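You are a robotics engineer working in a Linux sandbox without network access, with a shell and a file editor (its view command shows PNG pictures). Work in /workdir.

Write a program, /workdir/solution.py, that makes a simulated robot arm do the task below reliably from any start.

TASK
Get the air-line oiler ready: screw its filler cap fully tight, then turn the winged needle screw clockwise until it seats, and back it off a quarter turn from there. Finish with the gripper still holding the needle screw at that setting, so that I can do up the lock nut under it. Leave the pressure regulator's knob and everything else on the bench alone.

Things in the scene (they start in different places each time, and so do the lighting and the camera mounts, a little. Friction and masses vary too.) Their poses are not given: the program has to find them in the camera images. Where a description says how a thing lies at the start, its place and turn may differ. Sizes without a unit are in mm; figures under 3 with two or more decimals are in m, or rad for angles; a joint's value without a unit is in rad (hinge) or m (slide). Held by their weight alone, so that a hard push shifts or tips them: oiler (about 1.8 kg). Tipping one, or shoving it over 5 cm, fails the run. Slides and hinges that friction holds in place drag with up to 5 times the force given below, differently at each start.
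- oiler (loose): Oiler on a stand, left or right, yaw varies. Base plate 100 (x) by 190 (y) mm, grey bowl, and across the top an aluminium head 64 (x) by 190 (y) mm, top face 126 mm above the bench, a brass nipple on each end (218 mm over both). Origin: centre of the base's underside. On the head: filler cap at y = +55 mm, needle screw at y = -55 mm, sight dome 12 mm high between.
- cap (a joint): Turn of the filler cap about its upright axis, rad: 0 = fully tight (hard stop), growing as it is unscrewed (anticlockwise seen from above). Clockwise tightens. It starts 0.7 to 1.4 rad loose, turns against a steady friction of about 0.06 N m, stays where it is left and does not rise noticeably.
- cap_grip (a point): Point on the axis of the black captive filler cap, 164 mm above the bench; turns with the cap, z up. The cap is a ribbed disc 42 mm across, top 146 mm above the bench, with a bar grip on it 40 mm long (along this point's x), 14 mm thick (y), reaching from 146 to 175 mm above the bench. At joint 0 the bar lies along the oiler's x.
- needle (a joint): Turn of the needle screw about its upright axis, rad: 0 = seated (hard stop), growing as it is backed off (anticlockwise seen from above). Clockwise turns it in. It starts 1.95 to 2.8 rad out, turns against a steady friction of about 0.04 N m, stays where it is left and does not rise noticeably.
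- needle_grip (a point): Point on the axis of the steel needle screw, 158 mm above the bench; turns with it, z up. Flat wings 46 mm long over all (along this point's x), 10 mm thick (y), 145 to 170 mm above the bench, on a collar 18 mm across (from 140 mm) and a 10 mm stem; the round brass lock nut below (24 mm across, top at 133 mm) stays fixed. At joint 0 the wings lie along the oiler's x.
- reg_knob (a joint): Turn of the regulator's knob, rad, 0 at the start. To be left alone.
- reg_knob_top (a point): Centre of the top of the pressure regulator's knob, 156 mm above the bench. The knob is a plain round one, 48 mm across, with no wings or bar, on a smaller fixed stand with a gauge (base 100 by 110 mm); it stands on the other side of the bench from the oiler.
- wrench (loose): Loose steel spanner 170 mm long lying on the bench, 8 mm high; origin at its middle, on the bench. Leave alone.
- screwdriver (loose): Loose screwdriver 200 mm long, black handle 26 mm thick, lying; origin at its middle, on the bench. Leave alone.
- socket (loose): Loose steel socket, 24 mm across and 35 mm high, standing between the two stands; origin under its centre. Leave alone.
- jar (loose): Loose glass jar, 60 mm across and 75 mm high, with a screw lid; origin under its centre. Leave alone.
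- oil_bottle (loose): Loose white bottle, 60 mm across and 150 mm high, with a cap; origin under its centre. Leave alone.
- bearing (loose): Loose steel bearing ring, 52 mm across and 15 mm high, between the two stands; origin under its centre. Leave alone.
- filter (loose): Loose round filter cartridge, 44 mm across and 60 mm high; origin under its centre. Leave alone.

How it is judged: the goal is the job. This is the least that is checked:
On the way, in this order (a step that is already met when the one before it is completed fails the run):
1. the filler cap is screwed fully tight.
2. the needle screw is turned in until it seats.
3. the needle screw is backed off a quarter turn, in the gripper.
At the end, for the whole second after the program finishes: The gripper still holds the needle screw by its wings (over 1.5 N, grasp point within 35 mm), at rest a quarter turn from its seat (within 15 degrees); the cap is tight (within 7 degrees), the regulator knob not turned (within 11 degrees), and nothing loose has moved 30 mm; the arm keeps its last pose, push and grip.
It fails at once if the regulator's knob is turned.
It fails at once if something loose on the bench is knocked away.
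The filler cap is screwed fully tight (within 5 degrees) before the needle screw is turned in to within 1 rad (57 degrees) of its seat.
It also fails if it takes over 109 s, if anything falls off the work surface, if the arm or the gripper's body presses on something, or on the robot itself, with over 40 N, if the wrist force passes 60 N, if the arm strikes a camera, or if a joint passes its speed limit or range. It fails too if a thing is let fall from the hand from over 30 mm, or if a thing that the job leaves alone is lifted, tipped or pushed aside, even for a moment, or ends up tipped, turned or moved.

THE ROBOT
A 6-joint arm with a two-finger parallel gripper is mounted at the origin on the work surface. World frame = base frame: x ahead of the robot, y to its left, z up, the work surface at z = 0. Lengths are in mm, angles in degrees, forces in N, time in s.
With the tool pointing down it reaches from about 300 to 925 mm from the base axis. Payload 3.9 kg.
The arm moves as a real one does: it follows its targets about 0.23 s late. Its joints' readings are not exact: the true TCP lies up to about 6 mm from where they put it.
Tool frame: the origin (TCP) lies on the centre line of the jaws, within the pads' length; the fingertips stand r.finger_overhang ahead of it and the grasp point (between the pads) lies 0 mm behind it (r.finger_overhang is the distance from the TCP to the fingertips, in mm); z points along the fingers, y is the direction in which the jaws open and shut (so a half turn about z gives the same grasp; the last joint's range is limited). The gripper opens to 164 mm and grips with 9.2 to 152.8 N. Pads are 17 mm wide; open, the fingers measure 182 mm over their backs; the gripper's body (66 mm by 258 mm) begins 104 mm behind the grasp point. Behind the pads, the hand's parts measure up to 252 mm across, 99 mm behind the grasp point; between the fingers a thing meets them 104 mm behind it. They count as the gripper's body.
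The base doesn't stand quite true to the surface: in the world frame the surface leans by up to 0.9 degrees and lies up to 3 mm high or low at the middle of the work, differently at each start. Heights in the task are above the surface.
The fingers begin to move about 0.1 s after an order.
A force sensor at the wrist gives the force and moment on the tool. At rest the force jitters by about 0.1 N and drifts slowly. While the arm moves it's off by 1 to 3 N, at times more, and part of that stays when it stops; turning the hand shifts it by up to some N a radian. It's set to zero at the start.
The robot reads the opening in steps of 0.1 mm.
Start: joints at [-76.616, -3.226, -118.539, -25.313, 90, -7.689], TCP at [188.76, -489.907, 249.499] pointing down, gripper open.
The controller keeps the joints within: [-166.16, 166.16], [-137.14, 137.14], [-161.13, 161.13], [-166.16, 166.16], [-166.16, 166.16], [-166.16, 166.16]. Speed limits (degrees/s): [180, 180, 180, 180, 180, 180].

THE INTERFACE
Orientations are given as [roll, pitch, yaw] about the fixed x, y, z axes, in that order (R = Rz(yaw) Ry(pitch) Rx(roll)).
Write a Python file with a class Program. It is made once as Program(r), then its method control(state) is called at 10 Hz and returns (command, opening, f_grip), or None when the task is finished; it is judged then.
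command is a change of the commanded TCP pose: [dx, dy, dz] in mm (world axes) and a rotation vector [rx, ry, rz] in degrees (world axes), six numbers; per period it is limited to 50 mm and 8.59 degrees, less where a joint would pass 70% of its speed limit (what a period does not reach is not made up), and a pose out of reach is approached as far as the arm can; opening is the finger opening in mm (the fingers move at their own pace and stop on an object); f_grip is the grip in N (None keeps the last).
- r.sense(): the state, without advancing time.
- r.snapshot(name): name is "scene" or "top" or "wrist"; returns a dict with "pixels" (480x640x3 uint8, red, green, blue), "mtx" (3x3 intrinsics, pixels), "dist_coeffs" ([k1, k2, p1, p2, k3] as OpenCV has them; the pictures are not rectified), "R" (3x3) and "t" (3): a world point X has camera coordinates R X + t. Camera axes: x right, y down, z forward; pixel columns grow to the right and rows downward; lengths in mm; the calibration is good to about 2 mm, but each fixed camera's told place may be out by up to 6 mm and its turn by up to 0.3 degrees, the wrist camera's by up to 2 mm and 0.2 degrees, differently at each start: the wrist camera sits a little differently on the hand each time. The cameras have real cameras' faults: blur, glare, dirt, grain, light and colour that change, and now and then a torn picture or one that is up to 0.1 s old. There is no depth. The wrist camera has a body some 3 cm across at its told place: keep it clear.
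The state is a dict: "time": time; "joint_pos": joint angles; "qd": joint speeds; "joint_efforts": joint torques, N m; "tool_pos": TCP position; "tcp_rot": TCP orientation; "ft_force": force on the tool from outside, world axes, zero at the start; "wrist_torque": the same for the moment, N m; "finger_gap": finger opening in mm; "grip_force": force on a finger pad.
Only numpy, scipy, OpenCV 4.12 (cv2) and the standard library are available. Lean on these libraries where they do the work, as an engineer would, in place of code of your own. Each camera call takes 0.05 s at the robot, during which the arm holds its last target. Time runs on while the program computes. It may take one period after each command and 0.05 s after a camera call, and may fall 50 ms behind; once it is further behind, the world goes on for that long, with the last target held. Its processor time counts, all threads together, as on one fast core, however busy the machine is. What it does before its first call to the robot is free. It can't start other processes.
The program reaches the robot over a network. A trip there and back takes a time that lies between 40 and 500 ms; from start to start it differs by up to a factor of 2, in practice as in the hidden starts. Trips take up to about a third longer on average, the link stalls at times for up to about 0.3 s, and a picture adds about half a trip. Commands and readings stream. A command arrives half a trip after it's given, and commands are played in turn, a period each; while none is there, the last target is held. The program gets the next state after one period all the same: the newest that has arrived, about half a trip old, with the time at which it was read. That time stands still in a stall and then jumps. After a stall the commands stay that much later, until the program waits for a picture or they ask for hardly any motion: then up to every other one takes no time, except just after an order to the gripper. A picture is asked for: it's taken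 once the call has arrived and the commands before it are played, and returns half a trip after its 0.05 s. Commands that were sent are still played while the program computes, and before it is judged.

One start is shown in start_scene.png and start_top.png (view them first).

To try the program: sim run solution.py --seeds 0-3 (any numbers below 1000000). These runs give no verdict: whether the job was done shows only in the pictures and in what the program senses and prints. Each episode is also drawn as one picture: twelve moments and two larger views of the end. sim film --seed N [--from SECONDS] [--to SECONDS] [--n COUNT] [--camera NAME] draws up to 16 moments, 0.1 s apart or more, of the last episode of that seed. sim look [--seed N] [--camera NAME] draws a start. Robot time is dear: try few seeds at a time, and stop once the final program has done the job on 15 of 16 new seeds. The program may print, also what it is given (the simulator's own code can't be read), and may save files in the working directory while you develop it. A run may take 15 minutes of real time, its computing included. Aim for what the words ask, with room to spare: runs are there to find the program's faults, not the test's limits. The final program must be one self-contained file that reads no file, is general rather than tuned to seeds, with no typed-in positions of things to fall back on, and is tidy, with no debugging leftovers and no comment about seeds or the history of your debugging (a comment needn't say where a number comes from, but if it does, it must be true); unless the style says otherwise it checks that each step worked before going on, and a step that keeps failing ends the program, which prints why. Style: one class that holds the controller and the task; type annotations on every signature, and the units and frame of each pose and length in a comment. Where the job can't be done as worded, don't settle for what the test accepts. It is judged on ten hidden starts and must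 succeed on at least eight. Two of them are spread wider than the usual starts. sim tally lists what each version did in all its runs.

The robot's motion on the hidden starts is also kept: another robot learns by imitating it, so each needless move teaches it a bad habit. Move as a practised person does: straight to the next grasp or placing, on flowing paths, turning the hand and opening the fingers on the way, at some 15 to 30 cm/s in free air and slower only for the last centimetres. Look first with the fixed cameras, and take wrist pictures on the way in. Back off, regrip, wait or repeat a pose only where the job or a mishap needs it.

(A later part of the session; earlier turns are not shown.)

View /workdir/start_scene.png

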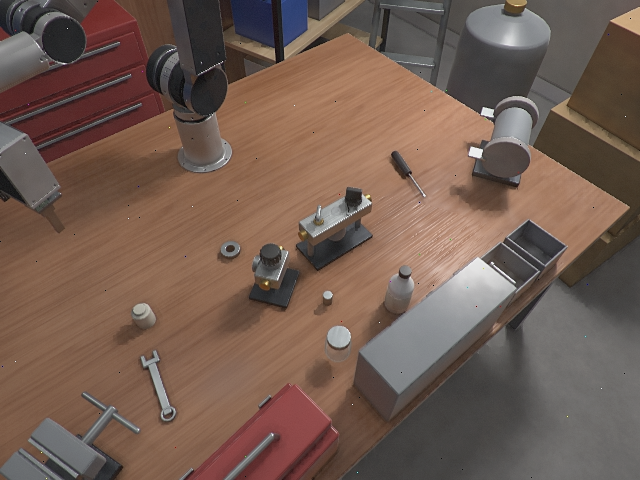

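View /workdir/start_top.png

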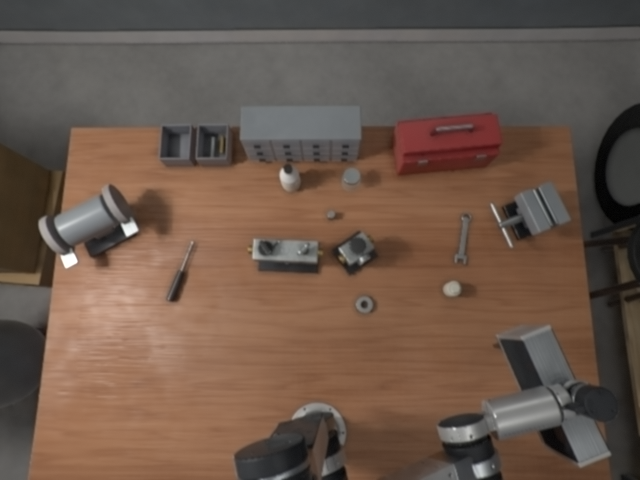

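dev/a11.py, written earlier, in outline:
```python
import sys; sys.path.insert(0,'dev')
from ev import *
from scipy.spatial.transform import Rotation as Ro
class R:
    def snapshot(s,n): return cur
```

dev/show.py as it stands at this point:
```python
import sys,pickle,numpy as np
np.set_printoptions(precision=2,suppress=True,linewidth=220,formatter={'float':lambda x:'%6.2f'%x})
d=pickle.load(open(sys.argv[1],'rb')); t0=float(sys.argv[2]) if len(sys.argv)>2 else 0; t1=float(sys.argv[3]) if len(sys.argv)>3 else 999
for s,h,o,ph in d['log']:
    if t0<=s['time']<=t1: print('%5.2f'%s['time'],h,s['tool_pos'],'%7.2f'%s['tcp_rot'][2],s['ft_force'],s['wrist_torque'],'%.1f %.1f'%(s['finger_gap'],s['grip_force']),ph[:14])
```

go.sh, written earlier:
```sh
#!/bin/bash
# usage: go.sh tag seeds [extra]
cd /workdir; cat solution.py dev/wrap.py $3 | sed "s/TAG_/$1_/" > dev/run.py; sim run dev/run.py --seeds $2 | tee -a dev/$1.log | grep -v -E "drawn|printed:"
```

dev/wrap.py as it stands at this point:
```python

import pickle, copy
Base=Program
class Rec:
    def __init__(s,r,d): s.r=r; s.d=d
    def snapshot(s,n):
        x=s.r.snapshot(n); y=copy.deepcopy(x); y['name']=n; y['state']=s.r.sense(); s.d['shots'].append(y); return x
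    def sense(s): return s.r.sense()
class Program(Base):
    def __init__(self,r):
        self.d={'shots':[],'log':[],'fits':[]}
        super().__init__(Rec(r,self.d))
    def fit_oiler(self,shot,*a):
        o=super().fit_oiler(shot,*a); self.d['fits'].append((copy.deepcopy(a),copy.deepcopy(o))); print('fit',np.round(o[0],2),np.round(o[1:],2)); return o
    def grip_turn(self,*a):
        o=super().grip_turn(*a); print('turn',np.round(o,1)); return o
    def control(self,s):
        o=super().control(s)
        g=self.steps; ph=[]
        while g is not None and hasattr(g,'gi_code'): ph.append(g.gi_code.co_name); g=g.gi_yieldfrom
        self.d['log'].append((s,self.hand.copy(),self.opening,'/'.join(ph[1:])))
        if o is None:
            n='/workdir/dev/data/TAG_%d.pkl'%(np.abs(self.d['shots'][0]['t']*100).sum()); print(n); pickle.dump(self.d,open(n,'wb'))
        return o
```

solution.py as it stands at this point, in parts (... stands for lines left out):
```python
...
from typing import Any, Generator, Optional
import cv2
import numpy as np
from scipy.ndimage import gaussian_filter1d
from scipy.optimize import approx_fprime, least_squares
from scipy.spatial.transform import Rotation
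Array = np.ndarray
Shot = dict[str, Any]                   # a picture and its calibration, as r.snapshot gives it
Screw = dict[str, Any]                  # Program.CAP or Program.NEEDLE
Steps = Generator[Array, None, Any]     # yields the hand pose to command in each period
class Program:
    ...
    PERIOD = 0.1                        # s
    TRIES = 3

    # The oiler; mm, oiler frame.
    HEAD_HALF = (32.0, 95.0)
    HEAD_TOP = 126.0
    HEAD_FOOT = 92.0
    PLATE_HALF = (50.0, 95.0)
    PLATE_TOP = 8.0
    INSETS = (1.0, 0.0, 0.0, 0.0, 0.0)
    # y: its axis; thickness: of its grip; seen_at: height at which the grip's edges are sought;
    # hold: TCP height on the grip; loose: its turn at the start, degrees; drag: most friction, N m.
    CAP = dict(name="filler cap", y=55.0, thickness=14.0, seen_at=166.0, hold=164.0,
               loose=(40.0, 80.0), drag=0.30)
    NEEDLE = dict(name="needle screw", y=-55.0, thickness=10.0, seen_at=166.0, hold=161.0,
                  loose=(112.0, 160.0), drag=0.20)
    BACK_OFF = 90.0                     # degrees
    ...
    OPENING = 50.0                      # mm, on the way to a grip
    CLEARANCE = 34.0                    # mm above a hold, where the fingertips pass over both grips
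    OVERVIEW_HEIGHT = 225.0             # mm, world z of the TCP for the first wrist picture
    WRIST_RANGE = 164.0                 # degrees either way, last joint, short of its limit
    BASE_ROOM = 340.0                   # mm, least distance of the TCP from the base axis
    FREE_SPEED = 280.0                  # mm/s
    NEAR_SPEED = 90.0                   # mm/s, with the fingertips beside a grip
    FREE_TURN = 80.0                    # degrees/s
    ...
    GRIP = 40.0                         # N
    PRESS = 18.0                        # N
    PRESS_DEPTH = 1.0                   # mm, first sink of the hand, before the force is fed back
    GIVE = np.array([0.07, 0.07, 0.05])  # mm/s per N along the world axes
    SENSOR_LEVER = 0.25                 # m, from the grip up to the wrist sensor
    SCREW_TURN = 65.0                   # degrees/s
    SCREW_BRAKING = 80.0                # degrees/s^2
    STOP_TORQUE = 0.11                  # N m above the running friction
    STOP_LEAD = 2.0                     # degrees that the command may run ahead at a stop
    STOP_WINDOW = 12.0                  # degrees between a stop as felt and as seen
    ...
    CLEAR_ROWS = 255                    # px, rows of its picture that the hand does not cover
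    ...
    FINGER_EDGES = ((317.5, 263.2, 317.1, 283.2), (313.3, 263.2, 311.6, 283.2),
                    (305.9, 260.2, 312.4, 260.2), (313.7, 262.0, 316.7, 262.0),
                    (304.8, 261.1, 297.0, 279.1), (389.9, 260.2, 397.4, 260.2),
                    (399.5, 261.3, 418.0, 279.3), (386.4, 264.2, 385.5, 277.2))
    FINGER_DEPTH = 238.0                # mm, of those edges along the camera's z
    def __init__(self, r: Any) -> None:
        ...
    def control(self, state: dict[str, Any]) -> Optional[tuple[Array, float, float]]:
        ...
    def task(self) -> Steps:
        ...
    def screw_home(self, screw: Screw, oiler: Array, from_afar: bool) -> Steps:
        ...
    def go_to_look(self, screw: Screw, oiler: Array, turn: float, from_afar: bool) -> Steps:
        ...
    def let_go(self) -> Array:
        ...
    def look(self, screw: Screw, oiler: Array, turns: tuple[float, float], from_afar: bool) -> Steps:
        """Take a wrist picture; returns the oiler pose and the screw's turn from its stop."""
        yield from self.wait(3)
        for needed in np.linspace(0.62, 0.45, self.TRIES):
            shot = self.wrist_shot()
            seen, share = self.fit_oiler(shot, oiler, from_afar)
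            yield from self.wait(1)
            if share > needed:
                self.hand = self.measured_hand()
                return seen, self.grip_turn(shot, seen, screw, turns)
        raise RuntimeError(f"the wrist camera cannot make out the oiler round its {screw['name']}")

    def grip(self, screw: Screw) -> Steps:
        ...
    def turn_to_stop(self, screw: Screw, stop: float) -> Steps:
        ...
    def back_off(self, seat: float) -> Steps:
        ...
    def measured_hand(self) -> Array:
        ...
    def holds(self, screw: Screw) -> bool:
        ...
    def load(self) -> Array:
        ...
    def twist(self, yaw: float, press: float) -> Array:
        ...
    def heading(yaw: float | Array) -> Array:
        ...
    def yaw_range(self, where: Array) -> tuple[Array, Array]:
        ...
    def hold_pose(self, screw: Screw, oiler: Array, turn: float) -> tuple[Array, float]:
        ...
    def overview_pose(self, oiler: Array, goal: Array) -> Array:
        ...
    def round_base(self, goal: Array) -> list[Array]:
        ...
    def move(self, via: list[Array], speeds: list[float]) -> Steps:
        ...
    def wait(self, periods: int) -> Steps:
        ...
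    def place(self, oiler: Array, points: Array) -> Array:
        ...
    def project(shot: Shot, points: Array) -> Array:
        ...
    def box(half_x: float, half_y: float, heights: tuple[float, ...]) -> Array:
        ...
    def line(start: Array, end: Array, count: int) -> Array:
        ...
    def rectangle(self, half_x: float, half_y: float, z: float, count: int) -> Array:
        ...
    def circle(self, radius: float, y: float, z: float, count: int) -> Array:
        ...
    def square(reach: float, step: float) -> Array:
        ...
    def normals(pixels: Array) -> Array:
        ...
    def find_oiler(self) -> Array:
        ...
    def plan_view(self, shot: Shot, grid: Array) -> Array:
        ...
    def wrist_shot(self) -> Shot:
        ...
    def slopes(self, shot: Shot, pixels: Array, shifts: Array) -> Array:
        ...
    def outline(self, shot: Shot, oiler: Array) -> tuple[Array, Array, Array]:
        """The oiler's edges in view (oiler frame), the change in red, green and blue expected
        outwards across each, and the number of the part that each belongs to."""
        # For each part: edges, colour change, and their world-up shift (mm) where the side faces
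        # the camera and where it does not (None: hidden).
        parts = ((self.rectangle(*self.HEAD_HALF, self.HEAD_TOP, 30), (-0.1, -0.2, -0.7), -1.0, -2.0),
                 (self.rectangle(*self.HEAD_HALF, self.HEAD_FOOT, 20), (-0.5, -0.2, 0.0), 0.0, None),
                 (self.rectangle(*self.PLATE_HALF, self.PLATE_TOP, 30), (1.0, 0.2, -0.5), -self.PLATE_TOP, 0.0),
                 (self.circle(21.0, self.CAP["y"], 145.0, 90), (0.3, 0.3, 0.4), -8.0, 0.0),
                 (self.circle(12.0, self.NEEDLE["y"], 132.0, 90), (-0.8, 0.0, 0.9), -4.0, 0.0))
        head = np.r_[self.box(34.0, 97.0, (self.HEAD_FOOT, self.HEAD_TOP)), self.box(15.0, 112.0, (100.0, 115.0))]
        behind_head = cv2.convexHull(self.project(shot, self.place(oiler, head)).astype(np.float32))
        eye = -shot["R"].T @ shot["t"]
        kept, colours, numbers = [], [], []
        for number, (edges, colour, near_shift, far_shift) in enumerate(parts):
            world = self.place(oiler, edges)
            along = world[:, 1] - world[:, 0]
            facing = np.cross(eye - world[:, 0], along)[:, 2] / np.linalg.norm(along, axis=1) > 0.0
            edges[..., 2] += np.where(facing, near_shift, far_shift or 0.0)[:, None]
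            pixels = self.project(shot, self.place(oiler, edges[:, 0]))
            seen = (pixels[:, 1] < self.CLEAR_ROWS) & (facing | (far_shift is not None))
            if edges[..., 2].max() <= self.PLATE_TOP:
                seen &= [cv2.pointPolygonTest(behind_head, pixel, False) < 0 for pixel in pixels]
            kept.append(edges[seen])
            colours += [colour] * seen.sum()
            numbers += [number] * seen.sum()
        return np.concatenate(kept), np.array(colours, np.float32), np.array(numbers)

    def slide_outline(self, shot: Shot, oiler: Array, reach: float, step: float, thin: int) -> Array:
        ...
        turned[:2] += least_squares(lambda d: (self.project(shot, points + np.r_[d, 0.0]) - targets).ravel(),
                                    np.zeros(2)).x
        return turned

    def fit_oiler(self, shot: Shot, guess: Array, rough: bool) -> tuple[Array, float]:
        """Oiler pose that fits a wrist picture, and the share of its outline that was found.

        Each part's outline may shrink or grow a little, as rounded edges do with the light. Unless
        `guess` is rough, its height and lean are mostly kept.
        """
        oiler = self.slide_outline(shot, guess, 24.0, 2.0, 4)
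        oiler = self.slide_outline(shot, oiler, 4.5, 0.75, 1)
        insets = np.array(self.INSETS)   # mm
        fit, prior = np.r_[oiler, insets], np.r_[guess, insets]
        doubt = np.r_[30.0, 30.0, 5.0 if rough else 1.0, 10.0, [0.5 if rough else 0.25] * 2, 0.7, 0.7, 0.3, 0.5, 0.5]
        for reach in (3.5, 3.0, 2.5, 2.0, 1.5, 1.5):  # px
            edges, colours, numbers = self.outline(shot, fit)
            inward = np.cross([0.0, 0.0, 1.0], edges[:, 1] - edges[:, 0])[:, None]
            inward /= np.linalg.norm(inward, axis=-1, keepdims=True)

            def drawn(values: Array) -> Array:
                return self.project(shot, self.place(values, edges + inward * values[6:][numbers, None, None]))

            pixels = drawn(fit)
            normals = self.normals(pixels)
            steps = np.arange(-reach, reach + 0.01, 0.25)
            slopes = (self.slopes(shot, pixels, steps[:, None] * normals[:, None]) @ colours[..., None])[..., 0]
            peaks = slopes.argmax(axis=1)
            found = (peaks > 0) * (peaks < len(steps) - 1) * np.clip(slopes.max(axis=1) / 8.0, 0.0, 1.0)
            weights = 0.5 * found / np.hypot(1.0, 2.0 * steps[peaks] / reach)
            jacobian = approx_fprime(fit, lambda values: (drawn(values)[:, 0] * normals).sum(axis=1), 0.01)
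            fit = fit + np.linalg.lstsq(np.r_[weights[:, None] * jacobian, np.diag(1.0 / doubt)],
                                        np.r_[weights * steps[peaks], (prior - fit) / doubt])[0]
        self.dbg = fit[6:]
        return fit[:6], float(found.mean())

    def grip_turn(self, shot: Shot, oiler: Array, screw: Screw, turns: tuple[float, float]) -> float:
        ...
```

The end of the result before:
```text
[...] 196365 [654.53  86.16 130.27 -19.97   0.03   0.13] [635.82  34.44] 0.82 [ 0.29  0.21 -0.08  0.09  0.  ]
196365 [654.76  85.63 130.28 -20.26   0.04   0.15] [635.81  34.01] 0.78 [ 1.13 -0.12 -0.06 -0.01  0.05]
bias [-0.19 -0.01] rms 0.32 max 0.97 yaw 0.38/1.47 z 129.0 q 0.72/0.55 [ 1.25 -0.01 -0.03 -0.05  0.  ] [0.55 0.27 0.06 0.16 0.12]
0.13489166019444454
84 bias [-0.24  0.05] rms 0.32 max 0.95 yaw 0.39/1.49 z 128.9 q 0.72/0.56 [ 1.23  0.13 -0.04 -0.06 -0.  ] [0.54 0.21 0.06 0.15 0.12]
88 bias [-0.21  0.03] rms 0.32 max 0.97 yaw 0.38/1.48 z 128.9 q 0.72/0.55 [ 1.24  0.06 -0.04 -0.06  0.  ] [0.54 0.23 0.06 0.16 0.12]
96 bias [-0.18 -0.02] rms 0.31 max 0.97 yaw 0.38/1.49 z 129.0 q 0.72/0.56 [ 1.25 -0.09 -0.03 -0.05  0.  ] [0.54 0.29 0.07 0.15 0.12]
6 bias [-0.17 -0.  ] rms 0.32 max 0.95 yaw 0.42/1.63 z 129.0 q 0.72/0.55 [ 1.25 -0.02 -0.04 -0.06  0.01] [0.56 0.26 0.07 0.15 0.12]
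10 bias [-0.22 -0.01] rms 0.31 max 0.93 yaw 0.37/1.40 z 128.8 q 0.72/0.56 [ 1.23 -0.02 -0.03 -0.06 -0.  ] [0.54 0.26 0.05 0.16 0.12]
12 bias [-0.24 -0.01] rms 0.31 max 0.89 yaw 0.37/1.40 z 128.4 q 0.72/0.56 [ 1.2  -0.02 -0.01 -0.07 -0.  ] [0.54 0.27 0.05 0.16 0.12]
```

```bash
cd /workdir; python3 - <<'E'
s=open('solution.py').read()
def rep(a,b):
    global s
    assert s.count(a)==1,a
    s=s.replace(a,b)
rep("    PLATE_TOP = 8.0\n    INSETS = (1.0, 0.0, 0.0, 0.0, 0.0)\n","    PLATE_TOP = 10.0\n")
rep("outwards across each, and the number of the part that each belongs to.","outwards across each, and which of them belong to the head's top face.")
rep("""        # For each part: edges, colour change, and their world-up shift (mm) where the side faces
        # the camera and where it does not (None: hidden).""","""        # For each part: its edges, their colour change, and the shift in height (mm) of the edge that
        # shows where the part's side faces the camera and where it faces away (None: none shows).""")
rep("np.array(colours, np.float32), np.array(numbers)","np.array(colours, np.float32), np.array(numbers) == 0")
rep("facing = np.cross(eye - world[:, 0], along)[:, 2] / np.linalg.norm(along, axis=1) > 0.0","facing = np.cross(eye - world[:, 0], world[:, 1] - world[:, 0])[:, 2] > 0.0")
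rep("            along = world[:, 1] - world[:, 0]\n","")
rep("""        Each part's outline may shrink or grow a little, as rounded edges do with the light. Unless
        `guess` is rough, its height and lean are mostly kept.""","""        The head's rounded edge shows further in or out with the light, so its inset (mm) is fitted
        too. Unless `guess` is rough, its height and lean are mostly kept.""")
rep("""        insets = np.array(self.INSETS)   # mm
        fit, prior = np.r_[oiler, insets], np.r_[guess, insets]
        doubt = np.r_[30.0, 30.0, 5.0 if rough else 1.0, 10.0, [0.5 if rough else 0.25] * 2, 0.7, 0.7, 0.3, 0.5, 0.5]
""","""        fit, prior = np.r_[oiler, 1.2], np.r_[guess, 1.2]
        height_doubt, lean_doubt = (5.0, 0.5) if rough else (1.0, 0.25)
        doubt = np.array([30.0, 30.0, height_doubt, 10.0, lean_doubt, lean_doubt, 0.7])
""")
rep("""            edges, colours, numbers = self.outline(shot, fit)
            inward = np.cross([0.0, 0.0, 1.0], edges[:, 1] - edges[:, 0])[:, None]
            inward /= np.linalg.norm(inward, axis=-1, keepdims=True)
""","""            edges, colours, on_head = self.outline(shot, fit)
            inward = np.cross([0.0, 0.0, 1.0], edges[:, 1] - edges[:, 0])
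            inward *= (on_head / np.linalg.norm(inward, axis=1))[:, None]
""")
rep("edges + inward * values[6:][numbers, None, None]","edges + values[6] * inward[:, None]")
rep("        self.dbg = fit[6:]\n","")
rep("np.linspace(0.62, 0.45, self.TRIES)","np.linspace(0.5, 0.38, self.TRIES)")
open('solution.py','w').write(s)
E
sed -i 's/P.dbg/0/g' dev/a11.py; python3 -c "
import sys; sys.path.insert(0,'dev')
from a11 import *
run(False,3)"
sed -i 's/^import pickle, copy/import pickle, copy\nnp.set_printoptions(suppress=True)/' dev/wrap.py
dev/go.sh b 2-3; python3 dev/show.py dev/data/b_193449.pkl 6.5 40 | cut -c1-165
```

```text
bias [-0.16 -0.07] rms 0.31 max 0.89 yaw 0.43/1.73 z 128.9 q 0.72/0.55 0.0 0.0
seed 2: ran (24.16 s, 1.77 s of it while the program computed)
  peaks (forces smoothed over 0.04 s; joint_speed as a share of its limit): {'wrist_N': 23.88, 'joint_speed': 0.49}
    fit [415.34 226.51 130.76 -19.57   0.22   0.09] [0.76]
    turn 66.5
    The filler cap is on its stop after 68 degrees, -1.7 from where the picture put it.
    fit [414.86 227.98 130.96 -21.17   0.24  -0.08] [0.68]
    turn 138.5
    The needle screw is on its stop after 139 degrees, -0.7 from where the picture put it.
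    Holding the needle screw 90 degrees from its seat.
    /workdir/dev/data/b_193449.pkl
seed 3: ran (22.46 s, 0.62 s of it while the program computed)
  peaks (forces smoothed over 0.04 s; joint_speed as a share of its limit): {'wrist_N': 23.26, 'joint_speed': 0.47}
    fit [ 507.58 -277.47  127.27    7.04    0.33   -0.91] [0.77]
    turn 44.0
    The filler cap is on its stop after 46 degrees, -1.7 from where the picture put it.
    fit [ 507.42 -278.59  127.02    5.08    0.36   -0.95] [0.77]
    turn 129.5
    The needle screw is on its stop after 130 degrees, -0.9 from where the picture put it.
    Holding the needle screw 90 degrees from its seat.
    /workdir/dev/data/b_190065.pkl
2 run
 6.72 [412.98 276.56 225.56 -22.33] [412.93 276.56 225.62]  -22.51 [  0.12  -0.21  -0.25] [  0.04  -0.00   0.00] 50.0 0.0 screw_home/mov
 6.78 [413.26 276.58 225.26 -21.41] [412.95 276.60 225.62]  -22.51 [  0.05  -0.36  -0.21] [  0.03   0.00   0.01] 50.0 0.0 screw_home/mov
 6.88 [414.09 276.65 224.35 -18.64] [412.96 276.60 225.59]  -22.51 [  0.03  -0.34  -0.05] [  0.04   0.01  -0.00] 50.0 0.0 screw_home/mov
 6.97 [415.67 276.77 222.64 -13.41] [412.94 276.64 225.58]  -22.50 [ -0.02  -0.31  -0.11] [  0.03   0.00   0.00] 50.0 0.0 screw_home/mov
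 7.12 [417.79 276.94 220.33  -6.33] [412.96 276.65 225.58]  -22.50 [  0.10  -0.26  -0.14] [  0.04   0.01  -0.01] 50.0 0.0 screw_home/mov
 7.22 [420.15 277.12 217.77   1.49] [413.02 276.69 225.57]  -22.35 [ -0.09  -0.18  -0.07] [  0.04   0.00   0.00] 50.0 0.0 screw_home/mov
 7.33 [422.56 277.31 215.16   9.49] [413.23 276.82 225.38]  -21.56 [ -0.58  -0.15   0.01] [  0.04   0.02  -0.01] 50.0 0.0 screw_home/mov
 7.41 [424.96 277.49 212.55  17.49] [413.55 276.94 225.00]  -20.35 [ -0.10  -0.23   0.00] [  0.03   0.01  -0.00] 50.0 0.0 screw_home/mov
 7.52 [427.35 277.68 209.89  25.44] [414.28 277.31 224.21]  -17.59 [  0.25   0.32  -0.13] [  0.04   0.04  -0.02] 50.0 0.0 screw_home/mov
 7.61 [429.64 277.86 206.94  33.02] [415.48 277.58 223.00]  -13.53 [  0.26  -0.42   1.29] [  0.04   0.03  -0.00] 50.0 0.0 screw_home/mov
 7.70 [431.59 278.01 203.12  39.51] [417.23 277.80 221.40]   -8.10 [ -0.04   0.25  -0.32] [  0.04   0.02   0.00] 50.0 0.0 screw_home/mov
 7.81 [432.92 278.11 197.66  43.95] [419.63 278.07 219.09]   -0.55 [ -1.20  -0.41   0.48] [  0.04   0.01  -0.01] 50.0 0.0 screw_home/mov
 7.92 [433.58 278.16 190.51  46.13] [422.20 278.30 216.50]    7.66 [ -0.36  -0.42   0.22] [  0.04   0.02  -0.01] 50.0 0.0 screw_home/mov
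 8.02 [433.78 278.18 182.71  46.81] [424.64 278.56 214.04]   15.46 [ -0.03   0.11   0.78] [  0.03   0.03   0.00] 50.0 0.0 screw_home/mov
 8.12 [433.82 278.18 175.97  46.93] [427.39 278.86 211.32]   23.85 [  0.23   0.46   1.43] [  0.02  -0.02  -0.00] 50.0 0.0 screw_home/mov
 8.21 [433.82 278.18 171.59  46.93] [429.37 279.06 208.86]   29.94 [ -0.69   0.08   0.07] [  0.03  -0.00   0.01] 50.0 0.0 screw_home/mov
 8.27 [433.82 278.18 169.60  46.93] [430.58 279.17 206.74]   33.80 [ -0.58   0.16  -0.17] [  0.03  -0.01   0.01] 50.0 0.0 screw_home/mov
 8.42 [433.82 278.18 169.02  46.93] [432.94 279.41 199.35]   41.34 [  0.71  -0.42   0.28] [  0.05   0.00   0.01] 50.0 0.0 screw_home/mov
 8.50 [433.82 278.18 168.93  46.93] [433.71 279.46 193.96]   43.83 [  0.28  -0.77  -0.04] [  0.04   0.00   0.01] 50.0 0.0 screw_home/mov
 8.59 [433.82 278.18 168.93  46.93] [434.16 279.46 187.59]   45.45 [  0.52   0.10  -1.06] [  0.06  -0.01   0.01] 50.0 0.0 screw_home/gri
 8.72 [433.82 278.18 168.93  46.93] [434.09 279.03 179.21]   46.44 [  0.07   0.05  -1.15] [  0.04   0.00   0.00] 50.0 0.0 screw_home/gri
 8.82 [433.82 278.18 168.93  46.93] [433.96 278.72 174.13]   46.75 [ -0.14  -0.31  -0.37] [  0.03   0.01   0.02] 50.0 0.0 screw_home/gri
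 8.91 [433.82 278.18 168.93  46.93] [433.92 278.55 171.76]   46.85 [ -0.10   0.17  -0.16] [  0.04   0.02   0.00] 50.0 0.0 screw_home/gri
 9.03 [433.82 278.18 168.59  46.93] [433.94 278.46 170.12]   46.91 [ -0.24  -0.01  -0.20] [  0.03   0.01  -0.01] 50.0 0.0 screw_home/gri
 9.12 [433.82 278.18 168.26  46.93] [433.96 278.39 169.53]   46.93 [  0.07   0.10  -0.07] [  0.04   0.01   0.00] 40.8 0.0 screw_home/gri
 9.22 [433.82 278.18 167.93  46.93] [433.95 278.34 169.23]   46.93 [  0.04   0.07  -0.27] [  0.04   0.01  -0.00] 26.6 0.0 screw_home/gri
 9.32 [433.83 278.20 167.83  45.33] [434.16 278.08 169.18]   46.93 [ -0.22   3.29  -1.25] [  0.71  -0.34   0.12] 13.8 40.1 screw_home/tur
 9.43 [433.84 278.20 167.75  42.13] [434.19 278.12 169.17]   46.94 [  1.31  -0.59   1.33] [ -0.07  -0.28   0.10] 13.8 40.0 screw_home/tur
 9.53 [433.82 278.19 167.69  37.33] [434.21 278.16 169.13]   46.94 [ -1.34  -1.87   4.83] [ -0.40   0.45   0.11] 13.8 40.0 screw_home/tur
 9.62 [433.79 278.16 167.65  30.93] [434.30 278.20 169.12]   46.94 [ -4.72  -3.28   9.90] [ -0.83   1.40   0.09] 13.8 40.0 screw_home/tur
 9.62 [433.75 278.14 167.61  24.43] [434.30 278.20 169.12]   46.94 [ -4.72  -3.28   9.90] [ -0.83   1.40   0.09] 13.8 40.0 screw_home/tur
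 9.82 [433.71 278.11 167.57  17.93] [434.63 278.35 169.10]   46.45 [ -3.88  -3.76  11.25] [ -0.91   1.17   0.19] 13.8 40.1 screw_home/tur
 9.89 [433.68 278.08 167.55  11.43] [434.78 278.39 169.10]   45.38 [ -3.91  -4.46  12.39] [ -1.13   1.23   0.19] 13.8 40.1 screw_home/tur
10.02 [433.65 278.04 167.53   4.93] [434.88 278.41 169.06]   42.52 [ -4.27  -4.62  14.36] [ -1.31   1.24   0.20] 13.8 40.1 screw_home/tur
10.12 [433.61 278.00 167.51  -1.57] [434.98 278.34 169.07]   38.22 [ -3.30  -5.94  13.87] [ -1.41   1.21   0.21] 13.8 40.1 screw_home/tur
10.22 [433.58 277.96 167.49  -7.23] [435.04 278.27 169.10]   32.95 [ -3.32  -6.47  14.45] [ -1.52   1.13   0.21] 13.8 40.1 screw_home/tur
10.32 [433.55 277.91 167.47 -12.02] [435.07 278.17 169.07]   27.52 [ -2.57  -6.69  13.84] [ -1.61   1.08   0.22] 13.8 40.1 screw_home/tur
10.38 [433.52 277.86 167.46 -15.93] [435.12 278.09 169.06]   23.37 [ -3.48  -6.72  15.23] [ -1.70   1.13   0.22] 13.8 40.1 screw_home/tur
10.47 [433.49 277.81 167.45 -18.93] [435.19 277.97 169.06]   18.08 [ -3.90  -7.35  15.73] [ -1.84   1.24   0.21] 13.8 40.1 screw_home/tur
10.60 [433.44 277.75 167.45 -20.99] [435.24 277.80 169.02]    9.49 [ -4.42  -8.66  17.99] [ -2.14   1.57   0.22] 13.8 40.1 screw_home/tur
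10.72 [433.41 277.69 167.45 -21.57] [435.31 277.75 169.03]    1.60 [ -3.04  -7.69  16.92] [ -1.99   1.21   0.22] 13.8 40.1 screw_home/tur
10.80 [433.37 277.63 167.45 -21.57] [435.32 277.68 169.03]   -2.77 [ -4.57  -9.57  19.41] [ -2.21   1.56   0.20] 13.8 40.1 screw_home/tur
10.87 [433.33 277.59 167.45 -21.57] [435.38 277.67 169.06]   -6.36 [ -3.13  -7.30  16.47] [ -1.51   1.17   0.21] 13.8 40.1 screw_home/tur
11.03 [433.28 277.52 167.47 -21.57] [435.39 277.60 169.02]  -13.45 [ -5.18 -10.08  21.31] [ -2.31   1.74   0.19] 13.8 40.1 screw_home/tur
11.12 [433.24 277.47 167.47 -21.57] [435.44 277.62 169.06]  -16.81 [ -4.06  -7.69  19.70] [ -1.77   1.42   0.19] 13.8 40.1 screw_home/tur
11.21 [433.20 277.41 167.49 -21.57] [435.40 277.65 169.04]  -18.82 [ -4.35  -9.16  21.31] [ -2.04   1.61   0.19] 13.8 40.1 screw_home/tur
11.26 [433.15 277.36 167.51 -21.67] [435.39 277.58 169.01]  -19.67 [ -4.99  -8.96  21.81] [ -2.05   1.76   0.19] 13.8 40.1 screw_home/tur
11.43 [433.13 277.32 167.51 -23.02] [435.44 277.63 169.02]  -21.02 [ -1.47  -5.53  17.02] [ -1.12   0.71   0.30] 13.8 40.1 screw_home/tur
11.53 [433.13 277.32 167.83 -22.88] [435.45 277.65 169.04]  -21.28 [ -0.03  -4.84  15.82] [ -0.83   0.30   0.36] 13.8 40.2 screw_home/go_
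11.62 [433.13 277.32 169.57 -22.11] [435.46 277.69 169.08]  -21.38 [  0.64  -4.35  15.34] [ -0.74   0.11   0.36] 13.8 40.2 screw_home/go_
11.72 [433.10 277.20 174.53 -19.80] [435.41 277.70 169.07]  -21.44 [  2.19  -3.67  13.98] [ -0.52  -0.30   0.37] 13.8 40.2 screw_home/go_
11.82 [432.94 276.50 183.06 -15.35] [435.35 277.69 169.05]  -21.75 [  2.44  -3.26  13.88] [ -0.37  -0.33   0.41] 13.8 40.2 screw_home/go_
11.85 [432.45 274.29 192.27  -9.10] [435.32 277.73 169.06]  -21.94 [  2.31  -3.24  13.71] [ -0.33  -0.27   0.38] 13.8 40.2 screw_home/go_
11.99 [431.44 269.85 198.81  -1.84] [433.29 277.35 167.28]  -22.55 [ -0.07  -0.14   0.22] [  0.01   0.03  -0.00] 27.6 0.0 screw_home/go_
12.11 [430.00 263.47 202.11   5.92] [432.62 277.00 167.29]  -22.50 [  0.17   0.06  -0.51] [  0.05   0.00  -0.01] 44.4 0.0 screw_home/go_
12.22 [428.33 256.07 203.55  13.85] [432.18 276.85 169.78]  -21.24 [  0.93  -0.32  -0.68] [  0.03   0.01  -0.01] 49.4 0.0 screw_home/go_
12.32 [426.59 248.36 204.41  21.85] [432.24 276.79 175.22]  -18.60 [  0.49   0.22  -0.35] [  0.06   0.00  -0.01] 49.9 0.0 screw_home/go_
12.40 [424.84 240.60 205.18  29.85] [432.13 276.00 181.16]  -15.14 [ -0.05   1.16   0.40] [  0.07  -0.01  -0.01] 50.0 0.0 screw_home/go_
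12.48 [423.08 232.85 205.96  37.85] [431.84 274.30 187.45]  -10.64 [  0.56  -0.88   0.10] [  0.08  -0.01  -0.01] 50.0 0.0 screw_home/go_
12.62 [421.33 225.09 206.74  45.85] [430.64 268.57 196.00]   -1.26 [ -0.71  -1.00   0.59] [  0.04   0.04  -0.00] 50.0 0.0 screw_home/go_
12.72 [419.58 217.33 207.52  53.85] [430.22 263.01 200.68]    6.14 [  1.73  -0.28   1.60] [  0.07  -0.02  -0.00] 50.0 0.0 screw_home/go_
12.80 [417.83 209.57 208.29  61.85] [429.19 257.96 202.58]   11.91 [  0.22   1.18   0.76] [  0.05   0.01  -0.01] 50.0 0.0 screw_home/go_
12.92 [416.07 201.81 209.07  69.85] [427.20 249.38 204.26]   21.08 [ -1.27   0.76   0.02] [  0.04   0.01  -0.01] 50.0 0.0 screw_home/go_
13.03 [414.32 194.06 209.85  77.85] [425.34 241.15 205.43]   29.69 [ -0.52   0.64   0.57] [  0.05   0.00  -0.01] 50.0 0.0 screw_home/go_
13.06 [412.57 186.30 210.62  85.85] [424.74 238.59 205.70]   32.34 [  0.33   0.07   0.37] [  0.04   0.01   0.00] 50.0 0.0 screw_home/go_
13.15 [410.82 178.57 211.40  93.81] [423.16 231.53 206.52]   39.66 [  0.90  -0.02   0.59] [  0.05  -0.00   0.01] 50.0 0.0 screw_home/go_
13.32 [409.14 171.11 212.14 101.51] [420.13 217.96 207.94]   53.65 [  0.27   1.29  -0.50] [  0.03   0.00  -0.00] 50.0 0.0 screw_home/go_
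13.38 [407.66 164.57 212.80 108.26] [419.24 214.07 208.33]   57.65 [  0.58  -0.05  -0.86] [  0.04   0.00   0.01] 50.0 0.0 screw_home/go_
13.48 [406.61 159.91 213.26 113.05] [417.33 205.64 209.16]   66.32 [  0.02   0.35  -0.01] [  0.03   0.01   0.01] 50.0 0.0 screw_home/go_
13.62 [406.08 157.55 213.50 115.49] [414.86 194.65 210.27]   77.65 [ -0.31  -1.17   0.76] [  0.04   0.01   0.01] 50.0 0.0 screw_home/go_
13.72 [405.90 156.78 213.58 116.29] [413.26 187.55 210.98]   84.96 [ -0.80  -0.45  -0.19] [  0.03  -0.00  -0.01] 50.0 0.0 screw_home/go_
13.79 [405.87 156.64 213.59 116.43] [411.97 181.81 211.57]   90.87 [ -0.38  -0.70   0.43] [  0.04   0.01  -0.00] 50.0 0.0 screw_home/go_
13.88 [405.87 156.64 213.59 116.43] [410.46 175.13 212.28]   97.78 [ -0.89   0.33   0.10] [  0.02   0.00   0.01] 50.0 0.0 screw_home/loo
14.03 [405.87 156.64 213.59 116.43] [408.45 166.32 213.10]  106.81 [ -1.00  -0.78  -0.02] [  0.01   0.01   0.00] 50.0 0.0 screw_home/loo
14.12 [405.87 156.64 213.59 116.43] [407.45 162.07 213.54]  111.21 [  0.02  -0.05   0.08] [ -0.01   0.03   0.02] 50.0 0.0 screw_home/loo
14.22 [405.87 156.64 213.59 116.43] [406.86 159.47 213.79]  113.90 [ -0.80  -0.12  -0.24] [  0.01   0.02   0.02] 50.0 0.0 screw_home/loo
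14.84 [405.75 157.11 213.37 116.44] [405.92 156.79 213.60]  116.42 [ -0.29   0.20  -0.09] [  0.05   0.01   0.00] 50.0 0.0 screw_home/mov
14.96 [404.91 158.62 212.18 116.51] [405.95 156.78 213.63]  116.43 [ -0.38   0.24  -0.03] [  0.05   0.01   0.01] 50.0 0.0 screw_home/mov
15.06 [402.75 162.50 208.68 116.69] [405.92 156.76 213.58]  116.43 [ -0.34   0.26   0.00] [  0.04   0.01   0.01] 50.0 0.0 screw_home/mov
15.14 [399.58 168.22 202.23 116.95] [405.90 156.77 213.56]  116.44 [ -0.22   0.33   0.02] [  0.05   0.01   0.01] 50.0 0.0 screw_home/mov
15.26 [396.84 173.14 193.79 117.18] [405.87 156.79 213.56]  116.44 [ -0.41   0.35   0.02] [  0.03   0.00   0.00] 50.0 0.0 screw_home/mov
15.34 [395.44 175.66 184.91 117.29] [405.78 156.73 213.43]  116.43 [ -0.22   0.42   0.28] [  0.04  -0.00  -0.00] 50.0 0.0 screw_home/mov
15.44 [395.01 176.44 176.79 117.33] [405.26 157.10 212.92]  116.48 [ -0.03  -0.11   0.37] [ -0.01  -0.01   0.01] 50.0 0.0 screw_home/mov
15.53 [394.95 176.55 170.68 117.33] [404.67 158.67 211.97]  116.52 [ -0.47  -0.68   0.62] [ -0.01  -0.02   0.01] 50.0 0.0 screw_home/mov
15.62 [394.95 176.55 167.28 117.33] [402.97 162.16 208.66]  116.67 [ -0.25  -0.46   0.96] [  0.02   0.00   0.00] 50.0 0.0 screw_home/mov
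15.76 [394.95 176.55 166.02 117.33] [399.72 168.18 200.60]  116.96 [ -0.49   1.15   0.93] [  0.04   0.01   0.01] 50.0 0.0 screw_home/mov
15.85 [394.95 176.55 165.73 117.33] [397.76 171.68 193.52]  117.13 [ -0.80   0.91   0.73] [  0.08   0.02   0.01] 50.0 0.0 screw_home/mov
15.96 [394.95 176.55 165.71 117.33] [396.19 174.36 184.82]  117.26 [  0.47   0.28   0.49] [  0.07   0.01  -0.01] 50.0 0.0 screw_home/mov
16.06 [394.95 176.55 165.71 117.33] [395.43 175.60 177.66]  117.32 [ -0.47   0.49  -0.15] [  0.06   0.01   0.01] 50.0 0.0 screw_home/gri
16.14 [394.95 176.55 165.71 117.33] [395.12 176.07 173.01]  117.33 [ -1.14   0.20  -0.50] [  0.05   0.01  -0.01] 50.0 0.0 screw_home/gri
16.18 [394.95 176.55 165.71 117.33] [395.04 176.23 171.26]  117.34 [ -0.51   0.22  -0.40] [  0.04   0.02   0.00] 50.0 0.0 screw_home/gri
16.34 [394.95 176.55 165.71 117.33] [394.95 176.44 167.37]  117.34 [ -0.13  -0.14   0.05] [  0.05   0.00  -0.00] 50.0 0.0 screw_home/gri
16.45 [394.95 176.55 165.38 117.33] [395.00 176.50 166.44]  117.34 [ -0.31   0.09  -0.30] [  0.04   0.01  -0.00] 49.8 0.0 screw_home/gri
16.55 [394.95 176.55 165.05 117.33] [394.98 176.52 166.03]  117.34 [ -0.13  -0.08  -0.04] [  0.04   0.01  -0.01] 39.7 0.0 screw_home/gri
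16.62 [394.95 176.55 164.71 117.33] [394.95 176.53 165.89]  117.34 [ -0.34   0.20  -0.04] [  0.04   0.01   0.00] 29.0 0.0 screw_home/gri
16.73 [394.95 176.55 164.71 117.33] [394.97 176.54 165.81]  117.34 [ -0.27  -0.02   0.02] [  0.05   0.02  -0.01] 13.0 0.0 screw_home/gri
16.79 [394.96 176.55 164.62 115.73] [395.09 176.43 165.86]  117.34 [  0.73  -0.18  -0.18] [  0.03  -0.44   0.04] 9.7 40.0 screw_home/tur
16.96 [394.94 176.54 164.56 112.53] [395.15 176.47 165.80]  117.35 [ -3.18  -1.50   5.14] [ -0.28   0.68   0.04] 9.7 40.0 screw_home/tur
17.01 [394.91 176.52 164.52 107.73] [395.20 176.48 165.77]  117.35 [ -5.46  -2.23   8.47] [ -0.49   1.35   0.02] 9.7 40.0 screw_home/tur
17.08 [394.86 176.50 164.48 101.33] [395.35 176.50 165.77]  117.34 [ -6.49  -2.71  10.62] [ -0.71   1.62   0.05] 9.7 40.0 screw_home/tur
17.19 [394.81 176.48 164.46  94.83] [395.53 176.57 165.74]  117.35 [ -7.32  -3.74  12.84] [ -0.90   1.82   0.05] 9.7 40.0 screw_home/tur
17.29 [394.76 176.45 164.44  88.33] [395.65 176.57 165.70]  117.20 [ -7.35  -3.75  13.79] [ -0.97   1.88   0.04] 9.7 40.0 screw_home/tur
17.46 [394.70 176.42 164.42  81.83] [395.80 176.64 165.72]  115.02 [ -7.76  -3.87  14.20] [ -0.99   1.99   0.07] 9.7 40.0 screw_home/tur
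17.56 [394.65 176.39 164.41  75.33] [395.84 176.63 165.72]  111.96 [ -7.49  -3.49  15.80] [ -0.98   2.03   0.06] 9.7 40.0 screw_home/tur
17.66 [394.59 176.36 164.40  68.83] [395.85 176.64 165.71]  107.44 [ -8.01  -3.87  15.65] [ -0.90   1.93   0.07] 9.7 40.0 screw_home/tur
17.69 [394.54 176.34 164.39  62.33] [395.88 176.63 165.74]  105.68 [ -7.25  -3.58  15.40] [ -0.87   1.86   0.06] 9.7 40.0 screw_home/tur
17.78 [394.50 176.32 164.37  55.83] [395.90 176.66 165.75]  100.41 [ -6.97  -2.90  14.16] [ -0.79   1.63   0.08] 9.7 40.0 screw_home/tur
17.95 [394.47 176.30 164.35  49.33] [395.90 176.65 165.73]   90.03 [ -4.28  -2.75  13.22] [ -0.66   1.11   0.08] 9.7 40.0 screw_home/tur
18.00 [394.44 176.28 164.32  42.83] [395.94 176.65 165.77]   86.84 [ -3.64  -2.81  12.98] [ -0.65   0.94   0.08] 9.7 40.0 screw_home/tur
18.10 [394.42 176.26 164.29  36.33] [395.95 176.64 165.75]   80.39 [ -2.00  -2.03  11.54] [ -0.65   0.59   0.08] 9.7 40.0 screw_home/tur
18.25 [394.42 176.24 164.26  29.83] [395.97 176.66 165.76]   70.67 [  0.43  -2.47  11.01] [ -0.70   0.07   0.08] 9.7 40.0 screw_home/tur
18.32 [394.43 176.22 164.22  23.33] [396.02 176.64 165.79]   66.34 [  1.59  -2.49  10.49] [ -0.64  -0.13   0.08] 9.7 40.0 screw_home/tur
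18.43 [394.44 176.20 164.19  16.83] [396.05 176.62 165.80]   59.30 [  1.86  -2.44  10.09] [ -0.60  -0.42   0.07] 9.7 40.0 screw_home/tur
18.56 [394.46 176.18 164.14  10.33] [396.06 176.58 165.79]   50.64 [  3.07  -1.88   8.17] [ -0.55  -0.71   0.09] 9.7 40.0 screw_home/tur
18.62 [394.48 176.16 164.09   3.83] [396.06 176.57 165.78]   46.85 [  2.87  -2.87   8.30] [ -0.58  -0.80   0.08] 9.7 40.0 screw_home/tur
18.72 [394.50 176.15 164.04  -2.67] [396.09 176.54 165.79]   40.35 [  4.10  -2.53   8.15] [ -0.58  -0.86   0.09] 9.7 40.0 screw_home/tur
18.85 [394.53 176.13 164.00  -8.39] [396.07 176.52 165.76]   31.69 [  4.35  -2.69   8.52] [ -0.65  -0.80   0.09] 9.7 40.1 screw_home/tur
18.96 [394.55 176.11 163.95 -13.26] [396.08 176.45 165.74]   24.65 [  3.89  -2.64   8.66] [ -0.69  -0.83   0.09] 9.7 40.1 screw_home/tur
18.97 [394.57 176.09 163.90 -17.24] [396.11 176.45 165.77]   24.11 [  3.63  -2.90   8.28] [ -0.69  -0.81   0.08] 9.7 40.1 screw_home/tur
19.12 [394.59 176.06 163.87 -20.32] [396.15 176.45 165.81]   14.36 [  3.09  -4.55   9.78] [ -0.80  -0.55   0.09] 9.7 40.1 screw_home/tur
19.26 [394.60 176.04 163.83 -22.45] [396.14 176.35 165.76]    5.18 [  2.01  -5.23  10.30] [ -0.89  -0.48   0.08] 9.7 40.1 screw_home/tur
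19.35 [394.61 176.01 163.79 -23.17] [396.16 176.33 165.75]   -0.52 [  1.80  -5.23  10.29] [ -0.97  -0.39   0.08] 9.7 40.1 screw_home/tur
19.43 [394.62 175.98 163.75 -23.17] [396.18 176.30 165.75]   -5.32 [  1.44  -4.80   9.83] [ -1.03  -0.27   0.09] 9.7 40.1 screw_home/tur
19.52 [394.62 175.94 163.73 -23.17] [396.22 176.27 165.77]  -10.03 [  0.11  -6.14  12.40] [ -1.17   0.08   0.06] 9.7 40.1 screw_home/tur
19.66 [394.61 175.91 163.71 -23.17] [396.19 176.23 165.68]  -15.68 [ -0.83  -6.49  14.24] [ -1.31   0.52   0.06] 9.7 40.1 screw_home/tur
19.76 [394.59 175.87 163.70 -23.17] [396.21 176.23 165.70]  -18.87 [ -1.75  -6.89  15.21] [ -1.40   0.69   0.07] 9.7 40.1 screw_home/tur
19.85 [394.56 175.82 163.69 -23.17] [396.25 176.18 165.68]  -20.87 [ -3.20  -7.34  15.82] [ -1.49   0.93   0.04] 9.7 40.1 screw_home/tur
19.93 [394.54 175.78 163.68 -21.57] [396.27 176.15 165.69]  -21.91 [ -2.89  -6.96  16.19] [ -1.54   0.94   0.29] 9.7 40.2 back_off
20.06 [394.51 175.75 163.67 -18.37] [396.26 176.22 165.68]  -22.62 [ -3.43  -4.61  16.33] [ -0.98   1.03   0.46] 9.7 40.5 back_off
20.15 [394.48 175.73 163.66 -13.57] [396.29 176.30 165.70]  -22.83 [ -3.47  -4.08  16.22] [ -0.82   1.04   0.49] 9.7 40.5 back_off
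20.26 [394.45 175.70 163.66  -7.17] [396.28 176.38 165.70]  -22.94 [ -3.55  -3.91  16.52] [ -0.76   1.03   0.48] 9.7 40.6 back_off
20.34 [394.42 175.68 163.65  -0.67] [396.27 176.37 165.69]  -22.96 [ -3.69  -3.97  16.72] [ -0.76   1.04   0.49] 9.7 40.6 back_off
20.46 [394.39 175.66 163.66   5.83] [396.26 176.38 165.67]  -22.44 [ -4.16  -3.80  18.17] [ -0.73   1.23   0.33] 9.7 40.3 back_off
20.53 [394.35 175.64 163.66  12.33] [396.25 176.45 165.68]  -21.34 [ -4.41  -4.33  18.50] [ -0.74   1.39  -0.02] 9.7 40.1 back_off
20.61 [394.31 175.62 163.67  18.83] [396.25 176.46 165.70]  -19.47 [ -4.24  -3.38  19.14] [ -0.70   1.37  -0.09] 9.7 40.1 back_off
20.76 [394.27 175.60 163.68  25.33] [396.24 176.48 165.67]  -13.25 [ -3.76  -2.88  19.56] [ -0.60   1.28  -0.09] 9.7 40.1 back_off
20.82 [394.24 175.58 163.68  31.83] [396.24 176.49 165.66]   -9.63 [ -4.66  -3.41  19.38] [ -0.54   1.21  -0.09] 9.7 40.1 back_off
20.94 [394.21 175.57 163.69  38.33] [396.29 176.56 165.72]   -2.66 [ -3.68  -3.57  19.01] [ -0.47   1.13  -0.07] 9.7 40.1 back_off
21.05 [394.18 175.56 163.70  44.83] [396.23 176.58 165.66]    4.16 [ -3.27  -1.79  19.63] [ -0.37   1.05  -0.09] 9.7 40.1 back_off
21.14 [394.15 175.55 163.71  50.93] [396.22 176.63 165.68]   10.05 [ -3.69  -2.79  19.14] [ -0.33   1.03  -0.07] 9.7 40.1 back_off
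21.23 [394.12 175.54 163.72  56.17] [396.22 176.67 165.68]   15.43 [ -4.60  -0.99  19.59] [ -0.29   1.04  -0.08] 9.7 40.1 back_off
21.35 [394.09 175.53 163.73  60.54] [396.20 176.70 165.67]   23.54 [ -3.55  -1.44  20.07] [ -0.24   1.11  -0.07] 9.7 40.1 back_off
21.43 [394.06 175.52 163.83  64.01] [396.21 176.78 165.71]   28.95 [ -3.51  -2.02  20.41] [ -0.21   1.18  -0.09] 9.7 40.1 back_off
21.53 [394.02 175.52 163.94  66.57] [396.13 176.79 165.64]   35.45 [ -3.75  -1.33  20.34] [ -0.17   1.21  -0.08] 9.7 40.1 back_off
21.60 [393.99 175.51 164.04  68.09] [396.14 176.79 165.67]   39.73 [ -4.25  -1.31  19.95] [ -0.12   1.14  -0.08] 9.7 40.1 back_off
21.68 [393.96 175.51 164.14  68.09] [396.08 176.84 165.66]   44.93 [ -4.62  -0.83  20.80] [ -0.08   1.11  -0.08] 9.7 40.1 back_off
21.80 [393.93 175.51 164.24  68.09] [396.08 176.85 165.69]   51.57 [ -3.41  -1.08  18.97] [ -0.03   1.09  -0.07] 9.7 40.1 back_off
21.89 [393.90 175.51 164.34  68.09] [396.05 176.85 165.69]   56.12 [ -2.73  -1.61  19.59] [  0.02   1.04  -0.08] 9.7 40.1 back_off
22.03 [393.88 175.51 164.42  68.09] [395.93 176.90 165.69]   61.79 [ -2.21  -0.52  16.83] [  0.10   0.79  -0.07] 9.7 40.0 back_off
22.16 [393.87 175.51 164.50  68.09] [395.92 176.89 165.74]   65.27 [ -1.28   0.41  14.46] [  0.23   0.32  -0.06] 9.7 40.0 back_off
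22.23 [393.88 175.52 164.56  68.09] [395.90 176.89 165.76]   66.52 [  0.84   0.89  12.13] [  0.36  -0.16  -0.06] 9.7 40.0 back_off
22.32 [393.90 175.53 164.61  68.09] [395.83 176.88 165.76]   67.30 [  2.83   1.60  10.08] [  0.51  -0.72  -0.05] 9.7 40.0 back_off
22.40 [393.93 175.55 164.66  68.09] [395.76 176.88 165.76]   67.71 [  4.78   1.79   8.29] [  0.66  -1.25  -0.05] 9.7 40.0 back_off
22.50 [393.93 175.55 164.66  68.09] [395.68 176.85 165.75]   67.94 [  4.50   1.58   7.52] [  0.63  -1.24  -0.06] 9.7 40.0
```

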